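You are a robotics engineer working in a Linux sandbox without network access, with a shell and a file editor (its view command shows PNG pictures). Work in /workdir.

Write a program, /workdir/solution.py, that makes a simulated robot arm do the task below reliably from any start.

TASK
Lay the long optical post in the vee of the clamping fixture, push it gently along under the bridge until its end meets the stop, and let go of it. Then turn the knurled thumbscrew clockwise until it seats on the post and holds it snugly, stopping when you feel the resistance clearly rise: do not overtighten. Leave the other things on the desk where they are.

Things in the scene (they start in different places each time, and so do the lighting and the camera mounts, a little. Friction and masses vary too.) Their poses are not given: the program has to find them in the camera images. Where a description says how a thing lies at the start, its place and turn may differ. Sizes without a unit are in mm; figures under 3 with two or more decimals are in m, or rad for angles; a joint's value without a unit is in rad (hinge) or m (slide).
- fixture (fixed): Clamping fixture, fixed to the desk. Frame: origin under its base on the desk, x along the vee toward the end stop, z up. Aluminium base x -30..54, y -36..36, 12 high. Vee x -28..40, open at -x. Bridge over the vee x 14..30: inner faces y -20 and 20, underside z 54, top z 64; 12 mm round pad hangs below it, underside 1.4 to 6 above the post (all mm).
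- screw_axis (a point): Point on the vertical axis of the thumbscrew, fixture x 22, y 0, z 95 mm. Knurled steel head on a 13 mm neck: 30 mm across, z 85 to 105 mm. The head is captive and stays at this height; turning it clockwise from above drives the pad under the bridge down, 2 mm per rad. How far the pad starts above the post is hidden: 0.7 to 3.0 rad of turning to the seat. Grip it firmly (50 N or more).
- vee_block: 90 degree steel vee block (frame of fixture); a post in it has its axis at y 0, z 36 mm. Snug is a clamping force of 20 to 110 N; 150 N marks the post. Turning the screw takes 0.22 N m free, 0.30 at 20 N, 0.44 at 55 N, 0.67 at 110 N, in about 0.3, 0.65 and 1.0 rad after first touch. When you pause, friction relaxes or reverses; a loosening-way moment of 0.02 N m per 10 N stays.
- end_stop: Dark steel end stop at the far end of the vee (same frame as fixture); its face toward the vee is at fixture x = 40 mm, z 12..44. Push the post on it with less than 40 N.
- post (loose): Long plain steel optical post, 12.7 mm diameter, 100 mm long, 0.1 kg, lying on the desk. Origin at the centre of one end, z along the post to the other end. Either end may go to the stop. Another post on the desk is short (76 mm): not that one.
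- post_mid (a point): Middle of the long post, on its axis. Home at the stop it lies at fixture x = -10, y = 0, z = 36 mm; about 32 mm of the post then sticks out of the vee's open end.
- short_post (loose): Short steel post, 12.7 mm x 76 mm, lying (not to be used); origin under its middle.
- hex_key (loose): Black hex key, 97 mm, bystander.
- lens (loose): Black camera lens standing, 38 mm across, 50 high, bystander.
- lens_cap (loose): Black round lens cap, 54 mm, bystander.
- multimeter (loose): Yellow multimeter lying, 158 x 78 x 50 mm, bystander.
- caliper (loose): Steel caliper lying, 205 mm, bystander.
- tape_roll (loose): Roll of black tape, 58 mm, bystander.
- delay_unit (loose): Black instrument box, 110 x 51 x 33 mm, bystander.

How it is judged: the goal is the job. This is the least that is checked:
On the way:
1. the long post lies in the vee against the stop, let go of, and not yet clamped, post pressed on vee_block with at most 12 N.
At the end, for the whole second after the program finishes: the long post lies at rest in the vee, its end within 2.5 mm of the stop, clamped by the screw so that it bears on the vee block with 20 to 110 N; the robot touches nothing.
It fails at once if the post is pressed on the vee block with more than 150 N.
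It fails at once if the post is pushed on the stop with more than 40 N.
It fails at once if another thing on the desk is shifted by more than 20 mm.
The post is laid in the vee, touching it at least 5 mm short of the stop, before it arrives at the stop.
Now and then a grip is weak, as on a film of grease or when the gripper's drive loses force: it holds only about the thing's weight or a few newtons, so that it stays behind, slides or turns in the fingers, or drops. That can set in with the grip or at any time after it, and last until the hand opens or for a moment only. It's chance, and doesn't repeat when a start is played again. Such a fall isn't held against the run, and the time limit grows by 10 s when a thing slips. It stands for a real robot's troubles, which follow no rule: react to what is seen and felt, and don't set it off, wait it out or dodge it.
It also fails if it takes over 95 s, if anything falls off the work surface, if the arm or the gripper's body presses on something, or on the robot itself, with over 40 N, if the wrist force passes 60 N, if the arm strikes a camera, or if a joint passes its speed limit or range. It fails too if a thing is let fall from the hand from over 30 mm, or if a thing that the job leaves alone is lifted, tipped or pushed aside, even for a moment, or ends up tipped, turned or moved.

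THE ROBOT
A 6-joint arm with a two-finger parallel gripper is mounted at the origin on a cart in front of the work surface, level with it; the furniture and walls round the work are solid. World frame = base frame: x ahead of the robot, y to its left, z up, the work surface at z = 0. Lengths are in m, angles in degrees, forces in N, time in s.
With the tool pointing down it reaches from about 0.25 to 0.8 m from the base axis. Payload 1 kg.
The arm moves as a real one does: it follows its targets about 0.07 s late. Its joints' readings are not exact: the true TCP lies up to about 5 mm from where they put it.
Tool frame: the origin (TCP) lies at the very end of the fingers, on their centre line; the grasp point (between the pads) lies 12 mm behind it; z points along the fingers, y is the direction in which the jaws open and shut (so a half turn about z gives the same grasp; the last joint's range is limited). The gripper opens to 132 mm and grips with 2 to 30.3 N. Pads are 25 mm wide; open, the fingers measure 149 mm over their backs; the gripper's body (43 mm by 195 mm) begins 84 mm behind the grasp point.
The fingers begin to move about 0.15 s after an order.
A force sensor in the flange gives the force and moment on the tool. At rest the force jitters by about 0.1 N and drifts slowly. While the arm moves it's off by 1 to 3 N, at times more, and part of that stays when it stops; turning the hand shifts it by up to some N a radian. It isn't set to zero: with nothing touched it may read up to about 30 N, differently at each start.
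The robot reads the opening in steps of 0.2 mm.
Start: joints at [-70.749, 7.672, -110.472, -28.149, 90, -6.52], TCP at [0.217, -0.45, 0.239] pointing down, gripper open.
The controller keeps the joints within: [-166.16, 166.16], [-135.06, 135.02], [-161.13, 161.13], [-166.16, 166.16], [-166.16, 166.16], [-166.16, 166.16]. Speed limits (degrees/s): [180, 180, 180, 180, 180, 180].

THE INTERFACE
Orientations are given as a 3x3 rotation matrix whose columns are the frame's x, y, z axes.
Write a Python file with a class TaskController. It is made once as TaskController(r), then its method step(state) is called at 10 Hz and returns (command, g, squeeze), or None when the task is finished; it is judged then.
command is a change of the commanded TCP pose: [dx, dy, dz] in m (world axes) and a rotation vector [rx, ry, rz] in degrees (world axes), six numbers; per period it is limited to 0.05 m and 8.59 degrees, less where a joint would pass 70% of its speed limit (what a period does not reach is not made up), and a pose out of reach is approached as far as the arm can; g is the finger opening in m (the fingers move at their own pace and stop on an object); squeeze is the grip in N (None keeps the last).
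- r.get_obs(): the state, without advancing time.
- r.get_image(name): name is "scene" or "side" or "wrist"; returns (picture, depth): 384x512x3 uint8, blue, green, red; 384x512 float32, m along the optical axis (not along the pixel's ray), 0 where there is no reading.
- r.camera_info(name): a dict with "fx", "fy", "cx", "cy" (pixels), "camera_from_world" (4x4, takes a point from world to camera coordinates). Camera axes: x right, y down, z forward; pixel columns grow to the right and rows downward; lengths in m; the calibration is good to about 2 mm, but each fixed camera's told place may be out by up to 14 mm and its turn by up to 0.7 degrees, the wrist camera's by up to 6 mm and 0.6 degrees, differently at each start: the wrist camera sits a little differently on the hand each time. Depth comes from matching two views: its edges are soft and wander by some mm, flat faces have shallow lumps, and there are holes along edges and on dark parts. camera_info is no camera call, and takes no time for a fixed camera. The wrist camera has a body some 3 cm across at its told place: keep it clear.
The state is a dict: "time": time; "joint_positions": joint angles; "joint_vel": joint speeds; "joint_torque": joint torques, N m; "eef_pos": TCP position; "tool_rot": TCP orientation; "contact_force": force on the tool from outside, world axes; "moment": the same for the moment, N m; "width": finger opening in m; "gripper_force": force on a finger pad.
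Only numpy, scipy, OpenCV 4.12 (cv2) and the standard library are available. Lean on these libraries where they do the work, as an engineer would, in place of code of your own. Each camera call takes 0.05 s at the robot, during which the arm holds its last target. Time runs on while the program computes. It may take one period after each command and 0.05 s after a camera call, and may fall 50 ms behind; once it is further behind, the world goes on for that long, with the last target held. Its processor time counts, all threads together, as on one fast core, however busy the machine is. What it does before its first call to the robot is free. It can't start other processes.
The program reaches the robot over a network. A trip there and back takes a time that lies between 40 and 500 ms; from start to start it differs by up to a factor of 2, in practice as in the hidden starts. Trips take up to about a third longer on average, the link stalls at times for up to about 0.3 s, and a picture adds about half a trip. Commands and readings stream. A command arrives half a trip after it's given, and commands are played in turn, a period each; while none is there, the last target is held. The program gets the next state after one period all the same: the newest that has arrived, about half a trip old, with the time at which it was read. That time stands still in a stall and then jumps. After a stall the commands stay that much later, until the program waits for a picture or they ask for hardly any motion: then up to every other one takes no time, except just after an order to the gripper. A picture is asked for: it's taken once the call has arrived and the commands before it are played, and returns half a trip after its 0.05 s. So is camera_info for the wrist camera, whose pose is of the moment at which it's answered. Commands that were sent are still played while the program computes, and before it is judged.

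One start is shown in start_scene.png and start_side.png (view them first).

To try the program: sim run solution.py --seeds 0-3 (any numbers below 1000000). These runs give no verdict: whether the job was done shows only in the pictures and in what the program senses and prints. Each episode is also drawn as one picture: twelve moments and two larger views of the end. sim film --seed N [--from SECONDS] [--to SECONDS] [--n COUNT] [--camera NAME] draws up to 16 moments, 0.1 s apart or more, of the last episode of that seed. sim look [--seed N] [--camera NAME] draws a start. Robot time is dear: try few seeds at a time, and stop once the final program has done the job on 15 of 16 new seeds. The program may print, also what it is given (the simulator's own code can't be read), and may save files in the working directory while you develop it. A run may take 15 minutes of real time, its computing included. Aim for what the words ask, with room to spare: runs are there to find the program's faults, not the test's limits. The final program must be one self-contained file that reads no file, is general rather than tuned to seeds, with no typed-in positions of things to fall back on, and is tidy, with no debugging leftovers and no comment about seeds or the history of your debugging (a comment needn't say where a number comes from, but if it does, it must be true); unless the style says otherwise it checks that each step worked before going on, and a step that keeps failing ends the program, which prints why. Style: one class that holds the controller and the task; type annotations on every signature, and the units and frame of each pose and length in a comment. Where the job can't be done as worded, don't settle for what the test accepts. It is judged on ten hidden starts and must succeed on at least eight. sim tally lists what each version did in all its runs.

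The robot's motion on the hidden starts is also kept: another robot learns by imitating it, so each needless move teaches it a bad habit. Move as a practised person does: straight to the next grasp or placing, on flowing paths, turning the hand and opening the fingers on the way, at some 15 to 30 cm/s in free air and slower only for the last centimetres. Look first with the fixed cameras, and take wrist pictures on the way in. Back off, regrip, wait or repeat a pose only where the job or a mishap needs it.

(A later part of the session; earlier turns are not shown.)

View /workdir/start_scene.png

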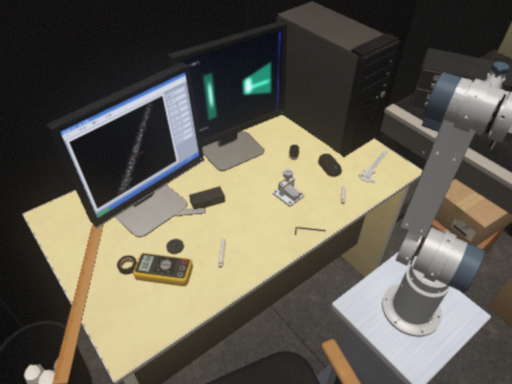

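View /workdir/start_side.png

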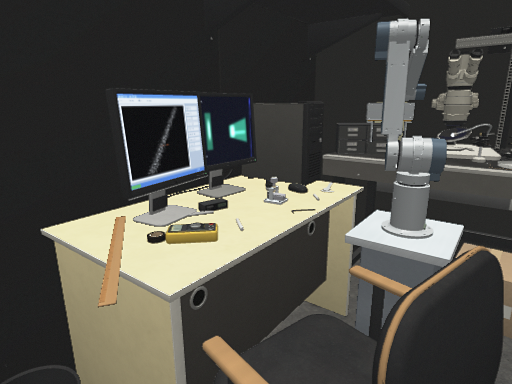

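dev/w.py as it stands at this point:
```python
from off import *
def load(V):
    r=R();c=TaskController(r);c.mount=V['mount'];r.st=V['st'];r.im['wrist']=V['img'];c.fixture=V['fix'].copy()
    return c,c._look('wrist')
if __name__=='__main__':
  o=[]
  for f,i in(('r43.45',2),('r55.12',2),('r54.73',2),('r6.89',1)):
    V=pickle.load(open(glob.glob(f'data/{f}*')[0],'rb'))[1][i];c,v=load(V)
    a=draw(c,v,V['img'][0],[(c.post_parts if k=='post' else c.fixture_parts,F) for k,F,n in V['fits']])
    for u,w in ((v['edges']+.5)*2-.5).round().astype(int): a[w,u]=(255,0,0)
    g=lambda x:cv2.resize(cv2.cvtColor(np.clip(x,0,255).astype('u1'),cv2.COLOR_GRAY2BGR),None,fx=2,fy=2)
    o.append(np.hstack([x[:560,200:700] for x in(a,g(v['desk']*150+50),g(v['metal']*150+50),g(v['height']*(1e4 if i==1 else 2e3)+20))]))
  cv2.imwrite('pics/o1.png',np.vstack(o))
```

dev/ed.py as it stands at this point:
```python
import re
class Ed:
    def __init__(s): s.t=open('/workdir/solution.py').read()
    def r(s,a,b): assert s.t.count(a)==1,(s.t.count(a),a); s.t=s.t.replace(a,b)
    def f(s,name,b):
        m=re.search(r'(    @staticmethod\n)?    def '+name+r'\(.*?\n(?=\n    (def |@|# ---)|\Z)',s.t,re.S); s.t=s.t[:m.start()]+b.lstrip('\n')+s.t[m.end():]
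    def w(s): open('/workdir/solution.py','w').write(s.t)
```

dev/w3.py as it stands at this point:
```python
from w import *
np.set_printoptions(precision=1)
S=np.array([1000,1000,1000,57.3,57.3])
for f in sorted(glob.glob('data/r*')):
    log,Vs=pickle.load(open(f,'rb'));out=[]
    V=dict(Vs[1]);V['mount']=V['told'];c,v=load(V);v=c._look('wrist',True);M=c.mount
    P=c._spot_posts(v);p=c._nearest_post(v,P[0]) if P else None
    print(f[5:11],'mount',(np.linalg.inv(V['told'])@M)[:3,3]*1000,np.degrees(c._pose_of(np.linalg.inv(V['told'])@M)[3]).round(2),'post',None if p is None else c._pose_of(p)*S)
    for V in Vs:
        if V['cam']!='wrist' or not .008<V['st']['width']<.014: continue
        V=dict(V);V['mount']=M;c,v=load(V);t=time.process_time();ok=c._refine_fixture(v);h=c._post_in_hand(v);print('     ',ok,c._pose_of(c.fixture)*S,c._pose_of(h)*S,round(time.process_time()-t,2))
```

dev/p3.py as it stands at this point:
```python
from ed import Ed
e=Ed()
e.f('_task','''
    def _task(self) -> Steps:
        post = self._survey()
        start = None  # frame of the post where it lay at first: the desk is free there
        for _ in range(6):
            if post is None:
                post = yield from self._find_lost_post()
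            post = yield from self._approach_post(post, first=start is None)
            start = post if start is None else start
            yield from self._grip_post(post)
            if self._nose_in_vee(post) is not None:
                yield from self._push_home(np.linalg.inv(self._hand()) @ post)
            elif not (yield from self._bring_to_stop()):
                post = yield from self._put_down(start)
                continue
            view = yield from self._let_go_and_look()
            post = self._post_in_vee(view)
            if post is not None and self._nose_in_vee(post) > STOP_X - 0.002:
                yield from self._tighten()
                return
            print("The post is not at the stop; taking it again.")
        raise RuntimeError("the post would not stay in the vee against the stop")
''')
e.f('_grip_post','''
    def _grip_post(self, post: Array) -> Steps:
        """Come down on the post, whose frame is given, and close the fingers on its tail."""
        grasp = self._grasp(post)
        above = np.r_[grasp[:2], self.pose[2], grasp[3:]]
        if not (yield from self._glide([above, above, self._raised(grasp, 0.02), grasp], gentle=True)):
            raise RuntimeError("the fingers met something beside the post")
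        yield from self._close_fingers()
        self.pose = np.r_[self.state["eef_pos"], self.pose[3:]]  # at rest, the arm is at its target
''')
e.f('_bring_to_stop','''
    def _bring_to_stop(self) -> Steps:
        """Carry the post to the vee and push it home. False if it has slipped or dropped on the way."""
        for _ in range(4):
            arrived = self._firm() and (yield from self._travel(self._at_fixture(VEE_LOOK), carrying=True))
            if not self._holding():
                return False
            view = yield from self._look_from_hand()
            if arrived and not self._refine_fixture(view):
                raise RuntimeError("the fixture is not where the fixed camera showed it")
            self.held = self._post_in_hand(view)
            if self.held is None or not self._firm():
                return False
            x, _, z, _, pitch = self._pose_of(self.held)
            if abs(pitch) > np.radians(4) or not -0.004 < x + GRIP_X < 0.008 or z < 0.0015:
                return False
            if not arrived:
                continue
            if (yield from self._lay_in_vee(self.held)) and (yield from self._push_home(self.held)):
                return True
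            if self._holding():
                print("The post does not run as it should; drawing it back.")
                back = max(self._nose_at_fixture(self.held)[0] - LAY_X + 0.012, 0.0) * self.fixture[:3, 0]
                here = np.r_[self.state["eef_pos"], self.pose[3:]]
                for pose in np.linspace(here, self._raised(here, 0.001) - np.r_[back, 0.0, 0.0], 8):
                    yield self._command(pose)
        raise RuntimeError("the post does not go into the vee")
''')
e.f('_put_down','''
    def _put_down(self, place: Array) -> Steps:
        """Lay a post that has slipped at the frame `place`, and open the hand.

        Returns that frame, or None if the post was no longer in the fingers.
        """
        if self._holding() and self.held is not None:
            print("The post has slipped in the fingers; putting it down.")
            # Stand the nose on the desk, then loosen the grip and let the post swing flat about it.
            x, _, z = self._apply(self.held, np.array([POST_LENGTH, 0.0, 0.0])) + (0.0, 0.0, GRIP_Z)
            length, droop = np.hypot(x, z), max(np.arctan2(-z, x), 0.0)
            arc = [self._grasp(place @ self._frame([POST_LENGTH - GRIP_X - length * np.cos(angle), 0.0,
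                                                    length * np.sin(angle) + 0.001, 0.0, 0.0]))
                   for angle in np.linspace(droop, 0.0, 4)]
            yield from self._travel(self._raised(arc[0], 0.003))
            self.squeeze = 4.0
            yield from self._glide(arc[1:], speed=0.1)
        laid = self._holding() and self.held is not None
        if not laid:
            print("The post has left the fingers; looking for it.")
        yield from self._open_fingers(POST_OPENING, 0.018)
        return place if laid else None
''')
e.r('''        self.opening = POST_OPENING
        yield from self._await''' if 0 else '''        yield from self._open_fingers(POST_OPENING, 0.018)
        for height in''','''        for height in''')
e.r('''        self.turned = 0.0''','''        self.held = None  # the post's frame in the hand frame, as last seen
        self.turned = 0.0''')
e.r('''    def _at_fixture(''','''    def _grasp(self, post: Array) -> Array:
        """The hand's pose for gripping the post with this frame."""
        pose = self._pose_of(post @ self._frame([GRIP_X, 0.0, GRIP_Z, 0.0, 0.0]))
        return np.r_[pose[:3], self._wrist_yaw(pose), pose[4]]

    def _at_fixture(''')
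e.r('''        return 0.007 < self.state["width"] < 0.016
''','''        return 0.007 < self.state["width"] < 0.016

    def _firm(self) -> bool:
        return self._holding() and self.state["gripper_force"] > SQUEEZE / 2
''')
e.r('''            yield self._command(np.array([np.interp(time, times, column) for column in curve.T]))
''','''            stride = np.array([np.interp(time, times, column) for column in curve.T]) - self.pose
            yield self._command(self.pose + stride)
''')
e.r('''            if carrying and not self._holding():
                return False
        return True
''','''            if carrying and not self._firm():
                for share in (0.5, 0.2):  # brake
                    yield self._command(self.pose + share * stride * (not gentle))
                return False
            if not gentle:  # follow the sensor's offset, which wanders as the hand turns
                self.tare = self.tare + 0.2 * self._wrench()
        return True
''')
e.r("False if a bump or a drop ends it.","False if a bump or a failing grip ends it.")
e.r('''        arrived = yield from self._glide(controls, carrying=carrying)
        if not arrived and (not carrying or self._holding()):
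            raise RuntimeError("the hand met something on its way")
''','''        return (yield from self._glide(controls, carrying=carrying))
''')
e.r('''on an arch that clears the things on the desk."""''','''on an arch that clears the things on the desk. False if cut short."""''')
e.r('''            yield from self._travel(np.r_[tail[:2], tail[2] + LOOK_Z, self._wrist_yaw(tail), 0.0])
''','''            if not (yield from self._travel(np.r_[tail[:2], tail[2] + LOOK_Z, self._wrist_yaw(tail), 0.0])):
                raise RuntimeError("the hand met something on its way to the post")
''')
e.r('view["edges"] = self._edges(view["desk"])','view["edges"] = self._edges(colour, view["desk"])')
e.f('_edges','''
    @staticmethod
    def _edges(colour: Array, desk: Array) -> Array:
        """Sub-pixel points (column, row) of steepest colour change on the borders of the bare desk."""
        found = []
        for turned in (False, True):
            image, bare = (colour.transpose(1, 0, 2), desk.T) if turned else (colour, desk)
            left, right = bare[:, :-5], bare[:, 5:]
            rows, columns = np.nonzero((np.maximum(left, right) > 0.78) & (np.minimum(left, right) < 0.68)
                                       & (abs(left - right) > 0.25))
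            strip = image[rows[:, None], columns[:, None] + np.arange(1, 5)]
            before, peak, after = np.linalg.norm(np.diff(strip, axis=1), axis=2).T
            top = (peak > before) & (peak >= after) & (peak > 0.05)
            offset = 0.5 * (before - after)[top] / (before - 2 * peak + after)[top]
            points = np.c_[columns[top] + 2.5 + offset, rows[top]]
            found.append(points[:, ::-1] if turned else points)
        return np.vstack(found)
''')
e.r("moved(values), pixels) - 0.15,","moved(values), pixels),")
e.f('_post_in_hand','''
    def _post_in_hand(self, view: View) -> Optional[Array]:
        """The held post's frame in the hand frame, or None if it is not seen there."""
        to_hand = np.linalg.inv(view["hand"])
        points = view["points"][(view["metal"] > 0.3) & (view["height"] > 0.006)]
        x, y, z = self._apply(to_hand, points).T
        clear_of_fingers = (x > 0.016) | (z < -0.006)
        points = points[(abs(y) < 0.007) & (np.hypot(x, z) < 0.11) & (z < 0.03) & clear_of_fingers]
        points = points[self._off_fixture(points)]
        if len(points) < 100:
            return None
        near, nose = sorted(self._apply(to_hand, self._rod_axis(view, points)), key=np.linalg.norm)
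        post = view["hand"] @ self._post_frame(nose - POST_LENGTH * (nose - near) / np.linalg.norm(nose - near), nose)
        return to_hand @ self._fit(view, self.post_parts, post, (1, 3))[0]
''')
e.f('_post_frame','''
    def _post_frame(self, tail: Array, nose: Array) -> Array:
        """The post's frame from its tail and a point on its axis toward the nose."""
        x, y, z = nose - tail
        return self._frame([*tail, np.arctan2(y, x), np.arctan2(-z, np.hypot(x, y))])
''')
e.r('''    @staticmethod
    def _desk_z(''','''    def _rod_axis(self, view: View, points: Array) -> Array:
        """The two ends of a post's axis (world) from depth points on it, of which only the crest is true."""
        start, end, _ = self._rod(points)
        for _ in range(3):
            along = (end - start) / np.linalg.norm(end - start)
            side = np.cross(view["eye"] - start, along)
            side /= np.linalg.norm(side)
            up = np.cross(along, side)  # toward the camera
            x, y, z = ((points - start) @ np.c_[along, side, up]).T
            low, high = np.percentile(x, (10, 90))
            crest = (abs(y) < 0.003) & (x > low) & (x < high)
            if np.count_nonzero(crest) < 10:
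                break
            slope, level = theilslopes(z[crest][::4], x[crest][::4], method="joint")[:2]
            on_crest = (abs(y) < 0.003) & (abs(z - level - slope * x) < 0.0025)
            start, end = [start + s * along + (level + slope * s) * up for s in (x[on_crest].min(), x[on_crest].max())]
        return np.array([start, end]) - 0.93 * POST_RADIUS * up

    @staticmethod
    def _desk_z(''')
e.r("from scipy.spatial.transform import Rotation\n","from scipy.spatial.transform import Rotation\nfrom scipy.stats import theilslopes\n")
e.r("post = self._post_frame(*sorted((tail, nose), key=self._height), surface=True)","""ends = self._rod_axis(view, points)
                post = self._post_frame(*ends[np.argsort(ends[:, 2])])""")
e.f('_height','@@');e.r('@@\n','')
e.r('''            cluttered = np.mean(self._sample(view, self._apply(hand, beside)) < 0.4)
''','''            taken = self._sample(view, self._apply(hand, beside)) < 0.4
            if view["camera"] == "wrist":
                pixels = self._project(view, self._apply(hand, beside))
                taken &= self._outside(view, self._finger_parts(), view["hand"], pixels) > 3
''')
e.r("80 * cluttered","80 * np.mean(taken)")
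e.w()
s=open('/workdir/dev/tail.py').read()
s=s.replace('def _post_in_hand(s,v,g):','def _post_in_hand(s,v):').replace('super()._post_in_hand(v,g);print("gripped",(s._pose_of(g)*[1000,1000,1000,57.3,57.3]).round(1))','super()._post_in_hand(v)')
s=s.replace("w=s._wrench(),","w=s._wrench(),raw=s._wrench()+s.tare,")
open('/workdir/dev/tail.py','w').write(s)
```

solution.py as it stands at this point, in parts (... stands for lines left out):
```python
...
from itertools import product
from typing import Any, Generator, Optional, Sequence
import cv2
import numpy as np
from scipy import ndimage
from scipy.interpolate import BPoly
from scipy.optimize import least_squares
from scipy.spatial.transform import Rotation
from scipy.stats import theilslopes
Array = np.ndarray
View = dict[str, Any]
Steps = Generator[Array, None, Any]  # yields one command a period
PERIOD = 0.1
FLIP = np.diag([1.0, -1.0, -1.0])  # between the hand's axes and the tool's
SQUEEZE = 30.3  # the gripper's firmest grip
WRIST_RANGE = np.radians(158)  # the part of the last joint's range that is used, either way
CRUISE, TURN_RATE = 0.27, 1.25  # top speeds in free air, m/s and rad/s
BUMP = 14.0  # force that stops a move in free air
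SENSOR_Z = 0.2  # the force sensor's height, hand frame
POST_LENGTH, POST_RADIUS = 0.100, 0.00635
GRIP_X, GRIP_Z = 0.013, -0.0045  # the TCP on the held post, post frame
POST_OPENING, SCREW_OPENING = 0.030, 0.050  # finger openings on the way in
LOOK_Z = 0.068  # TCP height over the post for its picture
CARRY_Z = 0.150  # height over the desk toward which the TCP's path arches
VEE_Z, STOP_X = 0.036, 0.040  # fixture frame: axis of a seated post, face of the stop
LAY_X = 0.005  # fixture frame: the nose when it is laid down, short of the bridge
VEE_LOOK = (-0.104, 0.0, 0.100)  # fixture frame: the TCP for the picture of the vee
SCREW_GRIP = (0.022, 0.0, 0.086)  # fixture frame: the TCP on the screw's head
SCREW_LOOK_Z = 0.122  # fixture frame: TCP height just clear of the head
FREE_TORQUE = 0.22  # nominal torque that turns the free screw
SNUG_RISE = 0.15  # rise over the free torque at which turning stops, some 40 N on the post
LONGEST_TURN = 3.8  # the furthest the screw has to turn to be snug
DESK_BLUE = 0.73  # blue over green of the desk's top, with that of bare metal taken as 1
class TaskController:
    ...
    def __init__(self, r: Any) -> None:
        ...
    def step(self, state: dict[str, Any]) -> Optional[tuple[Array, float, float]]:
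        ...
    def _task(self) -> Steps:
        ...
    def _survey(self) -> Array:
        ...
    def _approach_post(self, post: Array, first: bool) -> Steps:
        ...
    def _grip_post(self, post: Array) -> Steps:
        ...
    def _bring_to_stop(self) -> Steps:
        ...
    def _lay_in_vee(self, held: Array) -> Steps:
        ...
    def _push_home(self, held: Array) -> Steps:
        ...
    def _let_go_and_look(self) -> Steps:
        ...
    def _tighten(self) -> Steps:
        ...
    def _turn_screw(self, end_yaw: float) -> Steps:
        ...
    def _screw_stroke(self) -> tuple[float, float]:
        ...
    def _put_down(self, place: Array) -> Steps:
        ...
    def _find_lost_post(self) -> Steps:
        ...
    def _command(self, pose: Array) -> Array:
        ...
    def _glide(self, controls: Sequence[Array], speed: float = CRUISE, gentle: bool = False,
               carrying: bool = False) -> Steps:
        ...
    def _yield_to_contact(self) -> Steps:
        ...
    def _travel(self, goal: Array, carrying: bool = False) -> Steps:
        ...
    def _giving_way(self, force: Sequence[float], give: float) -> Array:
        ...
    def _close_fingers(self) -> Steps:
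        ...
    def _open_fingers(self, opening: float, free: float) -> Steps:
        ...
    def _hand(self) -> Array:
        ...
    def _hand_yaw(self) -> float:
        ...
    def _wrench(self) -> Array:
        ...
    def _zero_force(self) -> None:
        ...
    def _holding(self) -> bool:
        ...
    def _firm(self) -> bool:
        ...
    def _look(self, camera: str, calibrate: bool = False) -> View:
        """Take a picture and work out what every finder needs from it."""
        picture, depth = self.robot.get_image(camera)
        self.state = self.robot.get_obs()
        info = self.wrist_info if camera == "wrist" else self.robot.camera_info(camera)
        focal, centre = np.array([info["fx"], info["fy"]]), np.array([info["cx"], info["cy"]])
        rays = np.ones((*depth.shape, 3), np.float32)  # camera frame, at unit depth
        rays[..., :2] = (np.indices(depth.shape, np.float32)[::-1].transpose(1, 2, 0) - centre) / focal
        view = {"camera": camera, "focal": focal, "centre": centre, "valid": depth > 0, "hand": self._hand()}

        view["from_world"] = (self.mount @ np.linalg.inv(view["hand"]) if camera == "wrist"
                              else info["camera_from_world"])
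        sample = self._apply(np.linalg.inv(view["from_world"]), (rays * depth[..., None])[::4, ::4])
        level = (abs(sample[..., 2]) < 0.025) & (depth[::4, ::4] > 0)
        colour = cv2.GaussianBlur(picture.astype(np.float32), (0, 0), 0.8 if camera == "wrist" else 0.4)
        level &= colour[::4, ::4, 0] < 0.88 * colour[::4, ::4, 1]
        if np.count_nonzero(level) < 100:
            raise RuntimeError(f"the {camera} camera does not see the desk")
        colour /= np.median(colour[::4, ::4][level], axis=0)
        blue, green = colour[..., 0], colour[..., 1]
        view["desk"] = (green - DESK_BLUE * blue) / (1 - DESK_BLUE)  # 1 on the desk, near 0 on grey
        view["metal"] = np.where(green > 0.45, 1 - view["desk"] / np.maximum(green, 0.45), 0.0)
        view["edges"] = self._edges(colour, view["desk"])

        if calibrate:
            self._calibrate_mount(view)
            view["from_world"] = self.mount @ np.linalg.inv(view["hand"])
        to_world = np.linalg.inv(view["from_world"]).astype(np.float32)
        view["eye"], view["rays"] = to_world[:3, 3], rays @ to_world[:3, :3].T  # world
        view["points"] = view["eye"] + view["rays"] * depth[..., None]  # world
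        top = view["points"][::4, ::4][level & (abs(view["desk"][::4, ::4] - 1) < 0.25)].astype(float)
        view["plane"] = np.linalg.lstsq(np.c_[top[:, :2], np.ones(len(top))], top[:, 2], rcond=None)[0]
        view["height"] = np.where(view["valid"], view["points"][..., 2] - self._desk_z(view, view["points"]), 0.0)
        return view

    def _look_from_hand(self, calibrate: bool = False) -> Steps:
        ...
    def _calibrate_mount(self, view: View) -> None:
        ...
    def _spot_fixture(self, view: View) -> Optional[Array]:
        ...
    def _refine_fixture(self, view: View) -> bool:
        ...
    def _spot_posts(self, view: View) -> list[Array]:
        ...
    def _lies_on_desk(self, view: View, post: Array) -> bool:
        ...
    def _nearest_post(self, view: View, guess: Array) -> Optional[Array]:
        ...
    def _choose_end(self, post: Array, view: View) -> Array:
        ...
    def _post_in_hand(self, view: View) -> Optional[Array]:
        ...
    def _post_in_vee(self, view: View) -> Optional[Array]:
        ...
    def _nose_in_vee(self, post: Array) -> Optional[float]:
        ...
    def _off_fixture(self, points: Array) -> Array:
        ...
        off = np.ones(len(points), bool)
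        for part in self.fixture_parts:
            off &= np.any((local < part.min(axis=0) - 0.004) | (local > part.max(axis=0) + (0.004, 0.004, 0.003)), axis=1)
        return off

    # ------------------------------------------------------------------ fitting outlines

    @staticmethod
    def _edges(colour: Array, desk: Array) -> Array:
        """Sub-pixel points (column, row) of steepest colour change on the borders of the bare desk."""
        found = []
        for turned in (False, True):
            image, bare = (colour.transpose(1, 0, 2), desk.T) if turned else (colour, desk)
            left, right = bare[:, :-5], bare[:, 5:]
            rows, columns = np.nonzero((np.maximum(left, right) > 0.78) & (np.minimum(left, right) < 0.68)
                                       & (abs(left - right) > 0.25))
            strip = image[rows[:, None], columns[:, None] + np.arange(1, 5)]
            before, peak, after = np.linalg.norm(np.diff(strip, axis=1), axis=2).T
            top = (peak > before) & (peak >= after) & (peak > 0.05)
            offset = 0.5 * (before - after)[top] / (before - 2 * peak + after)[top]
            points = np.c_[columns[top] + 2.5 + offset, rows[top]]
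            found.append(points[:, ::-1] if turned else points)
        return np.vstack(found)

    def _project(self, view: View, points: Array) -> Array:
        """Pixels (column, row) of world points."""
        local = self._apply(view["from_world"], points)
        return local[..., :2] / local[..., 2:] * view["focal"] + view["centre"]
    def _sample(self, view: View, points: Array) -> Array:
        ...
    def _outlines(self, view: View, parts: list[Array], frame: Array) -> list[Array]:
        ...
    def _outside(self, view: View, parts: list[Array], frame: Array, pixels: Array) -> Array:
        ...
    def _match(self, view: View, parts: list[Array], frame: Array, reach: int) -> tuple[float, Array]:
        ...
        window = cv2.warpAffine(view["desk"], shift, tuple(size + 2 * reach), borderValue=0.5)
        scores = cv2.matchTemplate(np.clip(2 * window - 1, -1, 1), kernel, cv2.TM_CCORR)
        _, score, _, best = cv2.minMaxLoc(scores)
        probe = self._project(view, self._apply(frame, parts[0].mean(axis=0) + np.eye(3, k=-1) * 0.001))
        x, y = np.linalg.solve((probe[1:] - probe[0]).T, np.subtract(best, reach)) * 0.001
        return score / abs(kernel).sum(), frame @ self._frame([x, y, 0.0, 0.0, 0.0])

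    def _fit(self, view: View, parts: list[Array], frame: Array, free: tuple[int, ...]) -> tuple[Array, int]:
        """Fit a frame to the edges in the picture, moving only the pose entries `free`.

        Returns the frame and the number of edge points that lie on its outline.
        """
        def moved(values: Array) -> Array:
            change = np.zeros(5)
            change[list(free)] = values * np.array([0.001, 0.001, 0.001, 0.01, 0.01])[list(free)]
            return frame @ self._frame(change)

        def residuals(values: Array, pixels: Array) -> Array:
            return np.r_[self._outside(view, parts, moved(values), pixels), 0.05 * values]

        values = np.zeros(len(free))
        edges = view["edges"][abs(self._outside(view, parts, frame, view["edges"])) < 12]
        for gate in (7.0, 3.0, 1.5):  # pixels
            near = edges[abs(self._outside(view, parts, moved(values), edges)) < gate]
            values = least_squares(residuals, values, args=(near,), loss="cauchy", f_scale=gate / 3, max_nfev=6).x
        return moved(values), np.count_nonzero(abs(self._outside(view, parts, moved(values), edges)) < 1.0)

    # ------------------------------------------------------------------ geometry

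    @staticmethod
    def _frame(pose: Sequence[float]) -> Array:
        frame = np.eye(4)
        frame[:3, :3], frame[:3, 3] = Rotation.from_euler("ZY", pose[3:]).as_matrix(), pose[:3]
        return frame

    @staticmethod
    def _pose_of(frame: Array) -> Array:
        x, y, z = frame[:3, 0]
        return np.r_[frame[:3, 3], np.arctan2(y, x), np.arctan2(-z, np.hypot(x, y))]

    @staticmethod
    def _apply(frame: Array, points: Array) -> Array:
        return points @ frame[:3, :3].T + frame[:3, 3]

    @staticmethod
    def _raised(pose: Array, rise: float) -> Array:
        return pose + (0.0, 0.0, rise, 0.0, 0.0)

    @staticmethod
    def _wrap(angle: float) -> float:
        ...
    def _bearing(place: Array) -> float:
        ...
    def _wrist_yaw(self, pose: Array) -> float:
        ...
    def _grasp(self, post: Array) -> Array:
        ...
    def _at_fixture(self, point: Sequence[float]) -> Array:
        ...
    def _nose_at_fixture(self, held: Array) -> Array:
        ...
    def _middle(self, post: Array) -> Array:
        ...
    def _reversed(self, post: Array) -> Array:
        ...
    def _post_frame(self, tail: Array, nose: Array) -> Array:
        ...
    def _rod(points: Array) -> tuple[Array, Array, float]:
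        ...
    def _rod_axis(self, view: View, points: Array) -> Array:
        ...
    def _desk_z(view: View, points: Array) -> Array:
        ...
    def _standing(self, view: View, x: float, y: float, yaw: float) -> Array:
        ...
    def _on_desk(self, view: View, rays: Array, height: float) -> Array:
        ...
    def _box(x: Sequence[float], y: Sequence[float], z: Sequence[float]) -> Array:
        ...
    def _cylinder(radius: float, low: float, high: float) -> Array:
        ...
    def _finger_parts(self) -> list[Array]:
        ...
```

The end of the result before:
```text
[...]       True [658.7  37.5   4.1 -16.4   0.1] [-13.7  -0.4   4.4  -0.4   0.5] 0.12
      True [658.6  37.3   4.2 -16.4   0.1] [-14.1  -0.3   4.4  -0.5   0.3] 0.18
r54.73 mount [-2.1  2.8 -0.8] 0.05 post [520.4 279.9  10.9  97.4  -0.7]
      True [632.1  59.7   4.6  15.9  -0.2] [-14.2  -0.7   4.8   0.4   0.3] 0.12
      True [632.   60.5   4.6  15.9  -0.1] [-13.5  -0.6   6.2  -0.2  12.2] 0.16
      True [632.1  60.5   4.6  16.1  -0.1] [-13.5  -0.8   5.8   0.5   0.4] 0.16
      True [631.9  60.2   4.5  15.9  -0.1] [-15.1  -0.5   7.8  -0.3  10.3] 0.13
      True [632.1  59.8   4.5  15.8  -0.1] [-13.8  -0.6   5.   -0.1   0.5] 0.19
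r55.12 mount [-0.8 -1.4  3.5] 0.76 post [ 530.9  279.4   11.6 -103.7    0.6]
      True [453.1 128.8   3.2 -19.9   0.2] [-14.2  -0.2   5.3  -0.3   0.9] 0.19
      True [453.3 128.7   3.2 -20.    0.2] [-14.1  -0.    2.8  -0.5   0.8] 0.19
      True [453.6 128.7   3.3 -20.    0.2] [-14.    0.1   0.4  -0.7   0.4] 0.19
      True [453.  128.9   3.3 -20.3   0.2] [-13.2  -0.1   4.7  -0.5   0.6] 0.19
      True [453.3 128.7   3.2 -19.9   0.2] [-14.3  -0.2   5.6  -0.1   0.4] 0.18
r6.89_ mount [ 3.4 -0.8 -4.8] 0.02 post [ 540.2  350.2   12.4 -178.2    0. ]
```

```bash
cd /workdir; cat > dev/w4.py <<'E'
from w import *
from scipy.optimize import least_squares
np.set_printoptions(precision=2)
D=[]
for f in 'r23.74 r23.14 r24.62 r31.52 r42.43 r43.45 r54.73 r55.12'.split():
    log,Vs=pickle.load(open(glob.glob(f'data/{f}*')[0],'rb'))
    V=dict(Vs[1]);V['mount']=V['told'];c,v=load(V);v=c._look('wrist',True);M=c.mount;w=c.state['width']
    e=v['edges'];e=e[(abs(c._outside(v,c._finger_parts(),v['hand'],e))<2)&(e[:,1]<350)]
    V=dict(Vs[2]);V['mount']=M;c2,v2=load(V);c2._refine_fixture(v2);h=c2._post_in_hand(v2)
    e2=v2['edges'];e2=e2[(abs(c._outside(v2,c.post_parts,v2['hand']@h,e2))<1.5)&(e2[:,1]<225)&(e2[:,1]>110)]
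    D.append((c,v,e,w,v2,e2,h,np.linalg.inv(V['told'])@M,Vs[1]['img'][0]))
def fing(c,w,g):
    g=g/1000;o=[]
    for side,p0 in((1,g[0]),(-1,g[1])):
        pad=c._box((-g[2],g[2]),(p0,.0042),(g[3],g[4]));bl=np.vstack([c._box((-g[5],g[5]),(g[6],g[7]),(0,)),c._box((-g[8],g[8]),(g[6],g[9]),(.08,))])
        o+=[(p+(0,w/2,0))*(1,side,1) for p in(pad,bl)]
    return o
g0=np.array([.3,.3,11,2.2,52.5,11.4,3,8.6,11.4,10.6])
def T(c,y): return c._frame(np.r_[y[:3]/1000,y[3]/57.3,0])
def res(x):
    o=[]
    for i,(c,v,e,w,v2,e2,h,_,_) in enumerate(D):
        t=T(c,x[10+4*i:14+4*i]);p=c._pose_of(h);p[[1,3]]=0
        o+=[c._outside(v,fing(c,w,x[:10]),v['hand']@t,e),c._outside(v2,c.post_parts,v2['hand']@t@c._frame(p),e2)]
    Y=x[10:].reshape(-1,4)
    return np.concatenate(o+[(x[:10]-g0)*.3,[100*(Y[:,0].mean()-.8),100*(Y[:,2].mean()-0)]])
r=least_squares(res,np.r_[g0,np.zeros(32)+.01],loss='soft_l1',f_scale=.4,max_nfev=15);print(r.x[:10],r.fun.std());print(r.x[10:].reshape(-1,4))
o=[]
for i in(0,4):
    c,v,e,w,*_,im=D[i];a=draw(c,v,im,[(fing(c,w,r.x[:10]),v['hand']@T(c,r.x[10+4*i:14+4*i]))],5)
    for u,q in ((v['edges']+.5)*5-.5).round().astype(int): a[q,u]=(255,255,0)
    o.append(a[1100:1900,400:1600][:, :1000])
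top=np.hstack(o);o=[]
Vs=pickle.load(open(glob.glob('data/r31.52*')[0],'rb'))[1]
for V in [V for V in Vs if V['cam']=='wrist' and .008<V['st']['width']<.014]:
    c,v=load(V);c._refine_fixture(v);print(c._pose_of(c.fixture)*[1000,1000,1000,57.3,57.3]);a=draw(c,v,V['img'][0],[(c.fixture_parts,c.fixture)],5)
    for u,q in ((v['edges']+.5)*5-.5).round().astype(int): a[q,u]=(255,0,0)
    o.append(a[:600,600:1600])
cv2.imwrite('pics/o1.png',np.vstack([top,np.hstack(o)]))
E
OMP_NUM_THREADS=1 python3 dev/w4.py
```

View /workdir/pics/o1.png

```text
[ 0.22 -0.05 10.98  3.01 53.41 11.13  2.68  8.35 11.34 10.22] 0.784517245852904
[[ 0.97 -0.44  1.15 -0.39]
 [-0.13 -0.35 -1.    0.21]
 [ 1.03 -0.34  0.64 -0.03]
 [ 0.96 -0.36  0.64 -0.3 ]
 [ 0.87 -0.38  0.34 -0.42]
 [ 0.83 -0.32  0.61 -0.41]
 [ 1.04 -0.42  1.15 -0.09]
 [ 0.82 -0.29  0.47 -0.35]]
[449.47  50.56   3.77   3.54  -0.03]
[449.71  48.95   3.64   5.05  -0.04]
```

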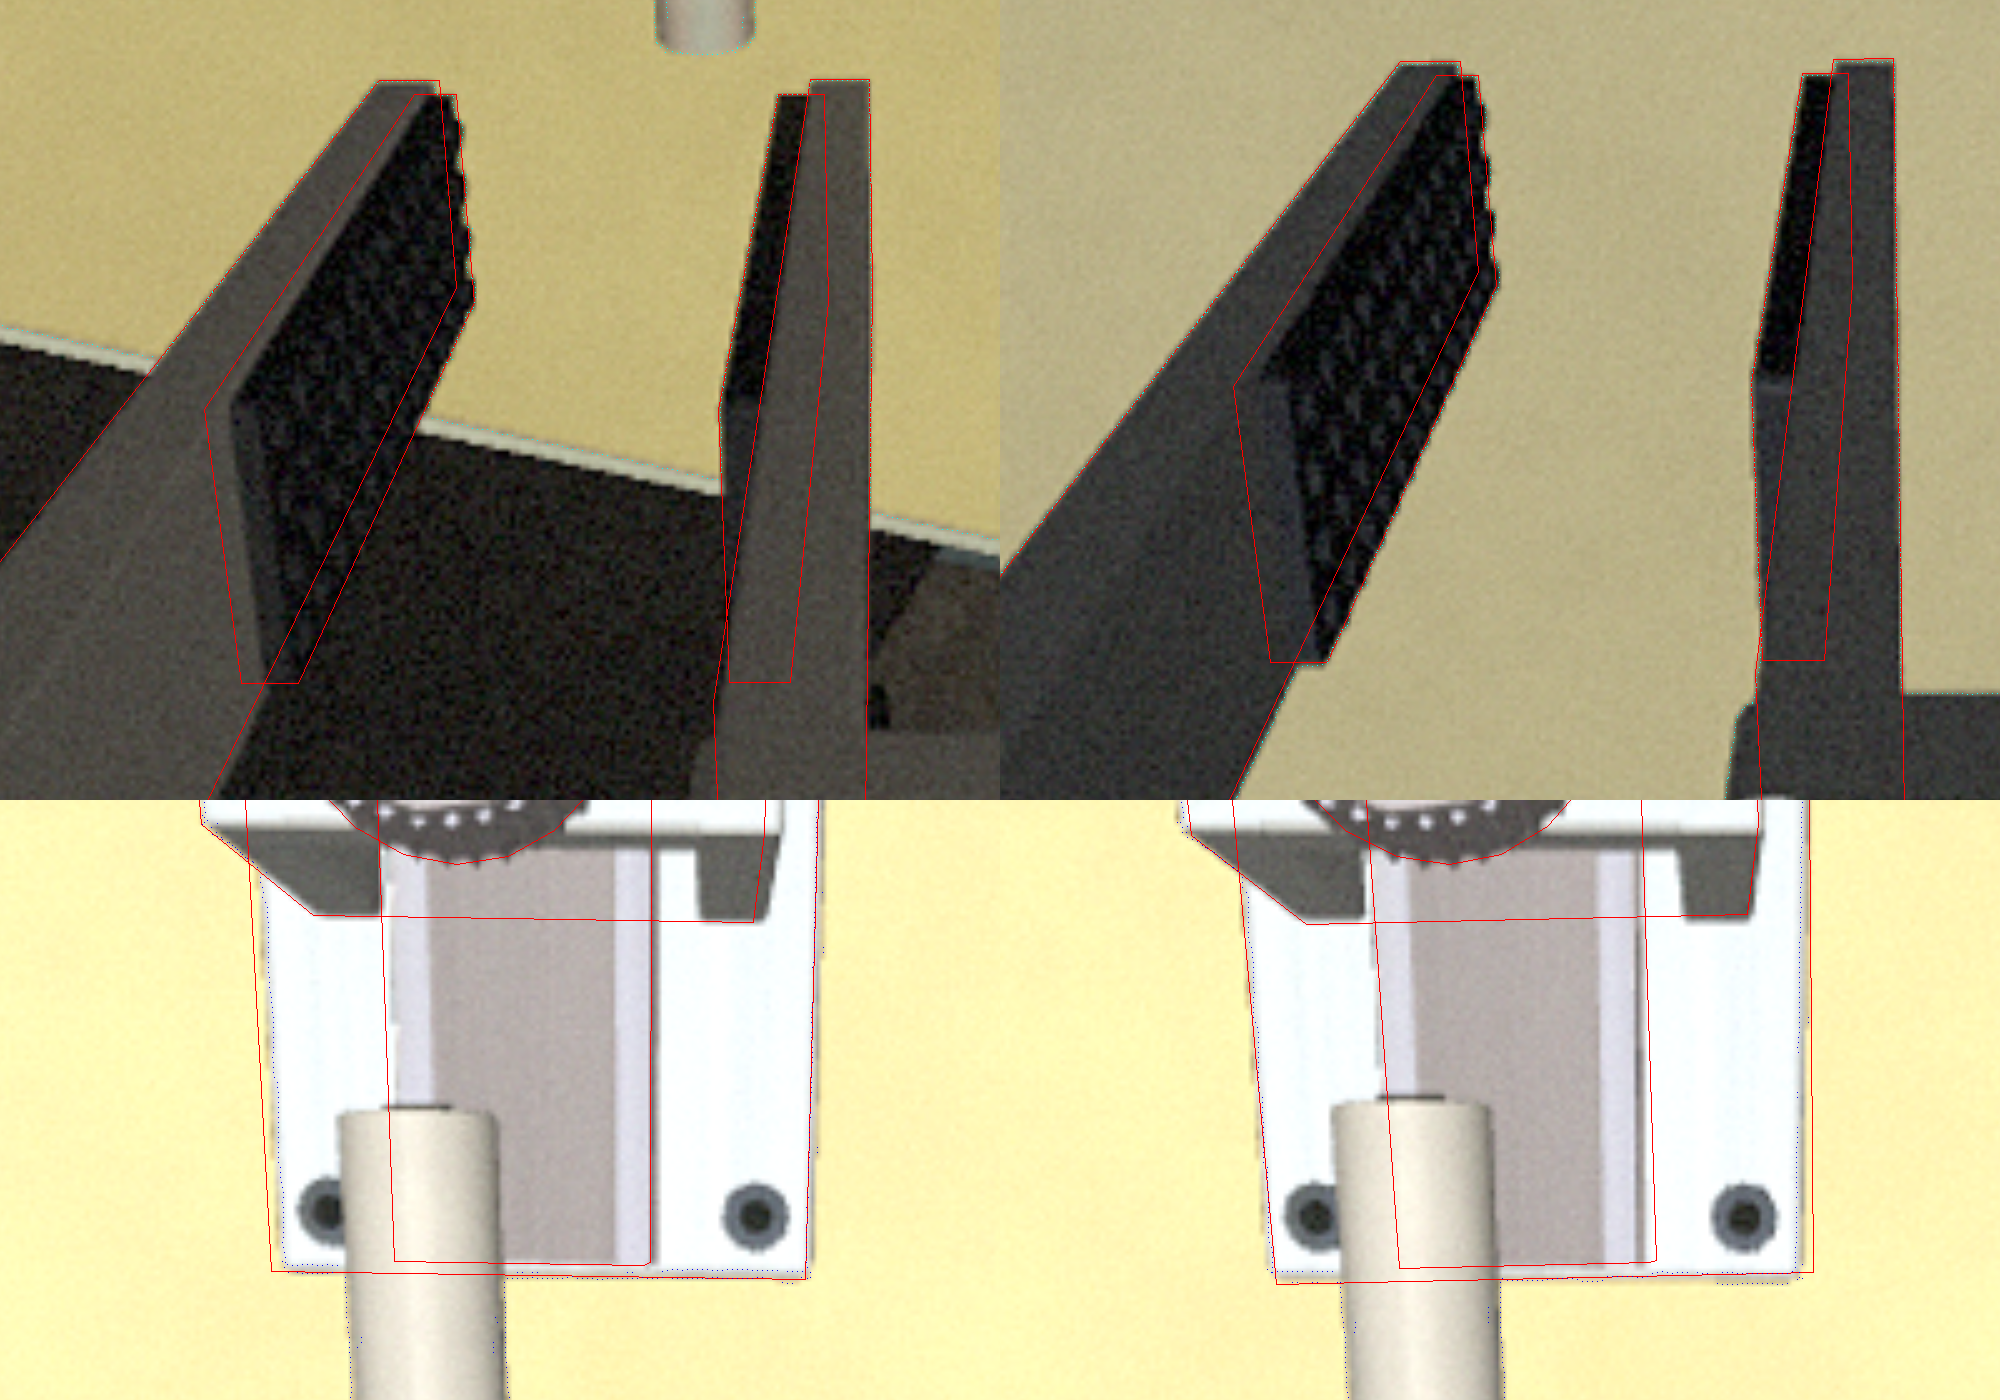

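```bash
cd /workdir; cat > dev/p4.py <<'E'
from ed import Ed
e=Ed()
e.r('self._edges(colour, view["desk"])','self._edges(view["desk"])')
e.f('_edges','''
    @staticmethod
    def _edges(desk: Array) -> Array:
        """Sub-pixel points (column, row) at which the colour leaves that of the bare desk most steeply."""
        found = []
        for bare, order in ((desk, 1), (desk.T, -1)):
            left, right = bare[:, :-5], bare[:, 5:]
            rows, columns = np.nonzero((np.maximum(left, right) > 0.8) & (abs(left - right) > 0.3))
            strip = bare[rows[:, None], columns[:, None] + np.arange(1, 5)]
            before, peak, after = np.diff(strip).T * np.sign(right - left)[rows, columns]
            top = (peak > before) & (peak >= after) & (peak > 0.1) & (strip.max(axis=1) > 0.75)
            offset = 0.5 * (before - after)[top] / (before - 2 * peak + after)[top]
            found.append(np.c_[columns[top] + 2.5 + offset, rows[top]][:, ::order])
        return np.vstack(found)
''')
e.f('_fit','''
    def _fit(self, view: View, parts: list[Array], frame: Array, free: tuple[int, ...]) -> tuple[Array, int]:
        """Fit a frame to the edges in the picture, moving only the pose entries `free`.

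        Returns the frame and the number of edge points that lie on its outline.
        """
        def moved(values: Array) -> Array:
            change = np.zeros(5)
            change[list(free)] = values[:-1]
            return frame @ self._frame(change * (0.001, 0.001, 0.001, 0.01, 0.01))

        def misfit(values: Array, pixels: Array) -> Array:
            return self._outside(view, parts, moved(values), pixels) - values[-1]

        def residuals(values: Array, pixels: Array) -> Array:
            return np.r_[misfit(values, pixels), 0.05 * values[:-1], values[-1]]

        values = np.zeros(len(free) + 1)  # the last is how far the edges lie outside the outline, pixels
        edges = view["edges"][abs(misfit(values, view["edges"])) < 12]
        for gate in (6.0, 3.0, 1.5):  # pixels
            near = edges[abs(misfit(values, edges)) < gate]
            values = least_squares(residuals, values, args=(near,), loss="soft_l1", f_scale=gate / 3, max_nfev=5).x
        return moved(values), np.count_nonzero(abs(misfit(values, edges)) < 1.0)
''')
e.w()
E
python3 dev/p4.py; sed -i 's/e2)\]$/e2)-.2]/' dev/w4.py; OMP_NUM_THREADS=1 python3 dev/w4.py; OMP_NUM_THREADS=1 python3 dev/w3.py
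```

```text
[ 0.3   0.07 11.01  3.08 53.55 11.14  2.74  8.43 11.36 10.32] 0.3971514539463476
[[ 0.6  -0.28  0.3  -0.25]
 [ 0.15 -0.3  -0.53  0.2 ]
 [ 0.68 -0.19  0.12 -0.12]
 [ 0.53 -0.18 -0.29 -0.35]
 [ 0.69 -0.26 -0.23 -0.15]
 [ 0.79 -0.27  0.3  -0.23]
 [ 1.03 -0.39  0.65  0.25]
 [ 0.66 -0.21 -0.18 -0.22]]
[449.25  49.46   3.76   3.82  -0.03]
[449.26  49.42   3.64   3.83  -0.03]
r20.02 mount [-3.2  4.7 -1. ] 0.43 post [ 489.8  364.4   11.8 -165.3   -0. ]
      True [489.  125.6   4.4  18.2  -0. ] [-13.4  -0.4   3.1  -0.1   0.4] 0.15
r22.83 mount [-5.4 -0.1 -3.6] -0.35 post [ 445.8  198.8   11.6 -137.8    0.3]
      True [654.2  60.4   6.1 -15.8  -0.1] [-13.9  -0.7   5.7   0.4   0.5] 0.15
r23.14 mount [-5.5 -0.1 -3.8] -0.35 post [ 445.8  198.8   11.8 -137.7    0.3]
      True [654.3  60.4   6.2 -15.8  -0.1] [-13.8  -0.7   6.1   0.4   0.4] 0.16
r23.29 mount [-3.3  4.7 -1. ] 0.38 post [ 489.8  364.5   11.8 -165.3    0. ]
      True [489.  125.8   4.4  18.3  -0. ] [-13.8  -0.5   4.8   0.    0.6] 0.17
r23.74 mount [-3.2  4.7 -0.9] 0.39 post [ 489.8  364.5   11.7 -165.3   -0. ]
      True [488.9 125.7   4.3  18.2  -0. ] [-13.4  -0.5   4.9   0.1   0.8] 0.14
r24.62 mount [-4.  -1.6  0.9] 0.49 post [573.6 395.   12.5 -98.2   0.7]
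      True [565.6 -72.7   3.6 -19.3  -0. ] [-14.3   0.2   4.7  -0.4   0. ] 0.2
r31.52 mount [-0.3  0.3  1.5] 0.55 post [447.3 240.8   9.9 125.4  -0.7]
      True [448.9  48.6   3.1   3.2  -0. ] [-14.3  -0.1   4.2  -0.4   0.3] 0.18
      True [448.9  48.5   3.    3.2  -0. ] [-13.5  -0.2   4.3  -0.1   0. ] 0.18
r39.49 mount [-4.  -1.6  0.9] 0.39 post [573.4 394.9  12.5 -98.1   0.7]
      True [565.7 -72.6   3.8 -19.2  -0. ] [-13.8   0.1   3.6  -0.2   0.3] 0.18
      True [566.  -72.6   4.  -19.2  -0.1] [-14.2   0.1   3.4  -0.2   0.1] 0.2
r42.43 mount [-1.1  2.3  0.2] 0.57 post [ 614.2  302.9   11.2 -163.6   -0.2]
      True [529.3 -28.1   3.6 -10.8   0.2] [-12.3  -0.6   4.5   0.1   0.2] 0.19
      True [529.3 -28.2   3.6 -10.7   0.2] [-12.3  -0.5   4.3  -0.1   0.3] 0.19
      True [529.4 -28.2   3.6 -10.7   0.2] [-12.3  -0.5   4.6  -0.4   0.6] 0.19
      True [529.3 -28.2   3.6 -10.7   0.2] [-12.7  -0.6   4.3   0.1   0.3] 0.18
r43.45 mount [ 0.1  0.5 -6.1] 0.71 post [552.4 178.7  10.1 164.5  -0.2]
      True [658.4  37.4   4.5 -16.7   0.1] [-13.8  -0.3   5.1  -0.1   0.5] 0.18
      True [658.4  37.4   4.5 -16.8   0.1] [-13.   -0.2   4.7  -0.4   0.6] 0.18
      True [658.4  37.4   4.5 -16.8   0.1] [-13.5  -0.2   4.7  -0.4   0.6] 0.18
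      True [658.4  37.4   4.4 -16.7   0.1] [-13.4  -0.2   4.5  -0.5   0.4] 0.19
      True [658.4  37.4   4.5 -16.7   0.1] [-13.8  -0.2   4.9  -0.5   0.5] 0.19
r54.73 mount [-2.5  3.  -1.3] -0.43 post [521.1 279.4  11.3  97.9  -0.7]
      True [631.9  60.6   5.   15.6  -0.2] [-13.8  -0.8   5.    0.7  -0. ] 0.18
      True [631.8  61.3   5.   15.6  -0.1] [-13.   -0.7   6.9   0.2  12.4] 0.18
      True [631.8  61.3   5.1  15.6  -0.1] [-13.   -0.9   6.    0.8   0.2] 0.18
      True [631.6  61.    5.   15.5  -0.1] [-14.7  -0.7   8.    0.2  10.1] 0.17
      True [631.9  60.6   5.   15.6  -0.1] [-13.4  -0.8   5.5   0.3   0.5] 0.18
r55.12 mount [-1.  -1.4  3.2] 0.57 post [ 530.9  279.1   11.9 -103.6    0.6]
      True [452.9 128.5   3.5 -19.7   0.2] [-14.   -0.3   5.2  -0.2   0.6] 0.18
      True [452.9 128.5   3.5 -19.9   0.2] [-13.9  -0.1   3.   -0.4   0.7] 0.18
      True [453.  128.5   3.6 -19.7   0.2] [-13.8  -0.1   0.8  -0.5   0.5] 0.17
      True [452.9 128.5   3.5 -19.8   0.2] [-12.9  -0.2   4.9  -0.4   0.6] 0.17
      True [452.8 128.5   3.5 -19.8   0.2] [-14.1  -0.3   6.1   0.1   0.6] 0.17
r6.89_ mount [ 3.2 -0.8 -4.7] -0.19 post [ 540.5  350.5   12.3 -178.     0. ]
```

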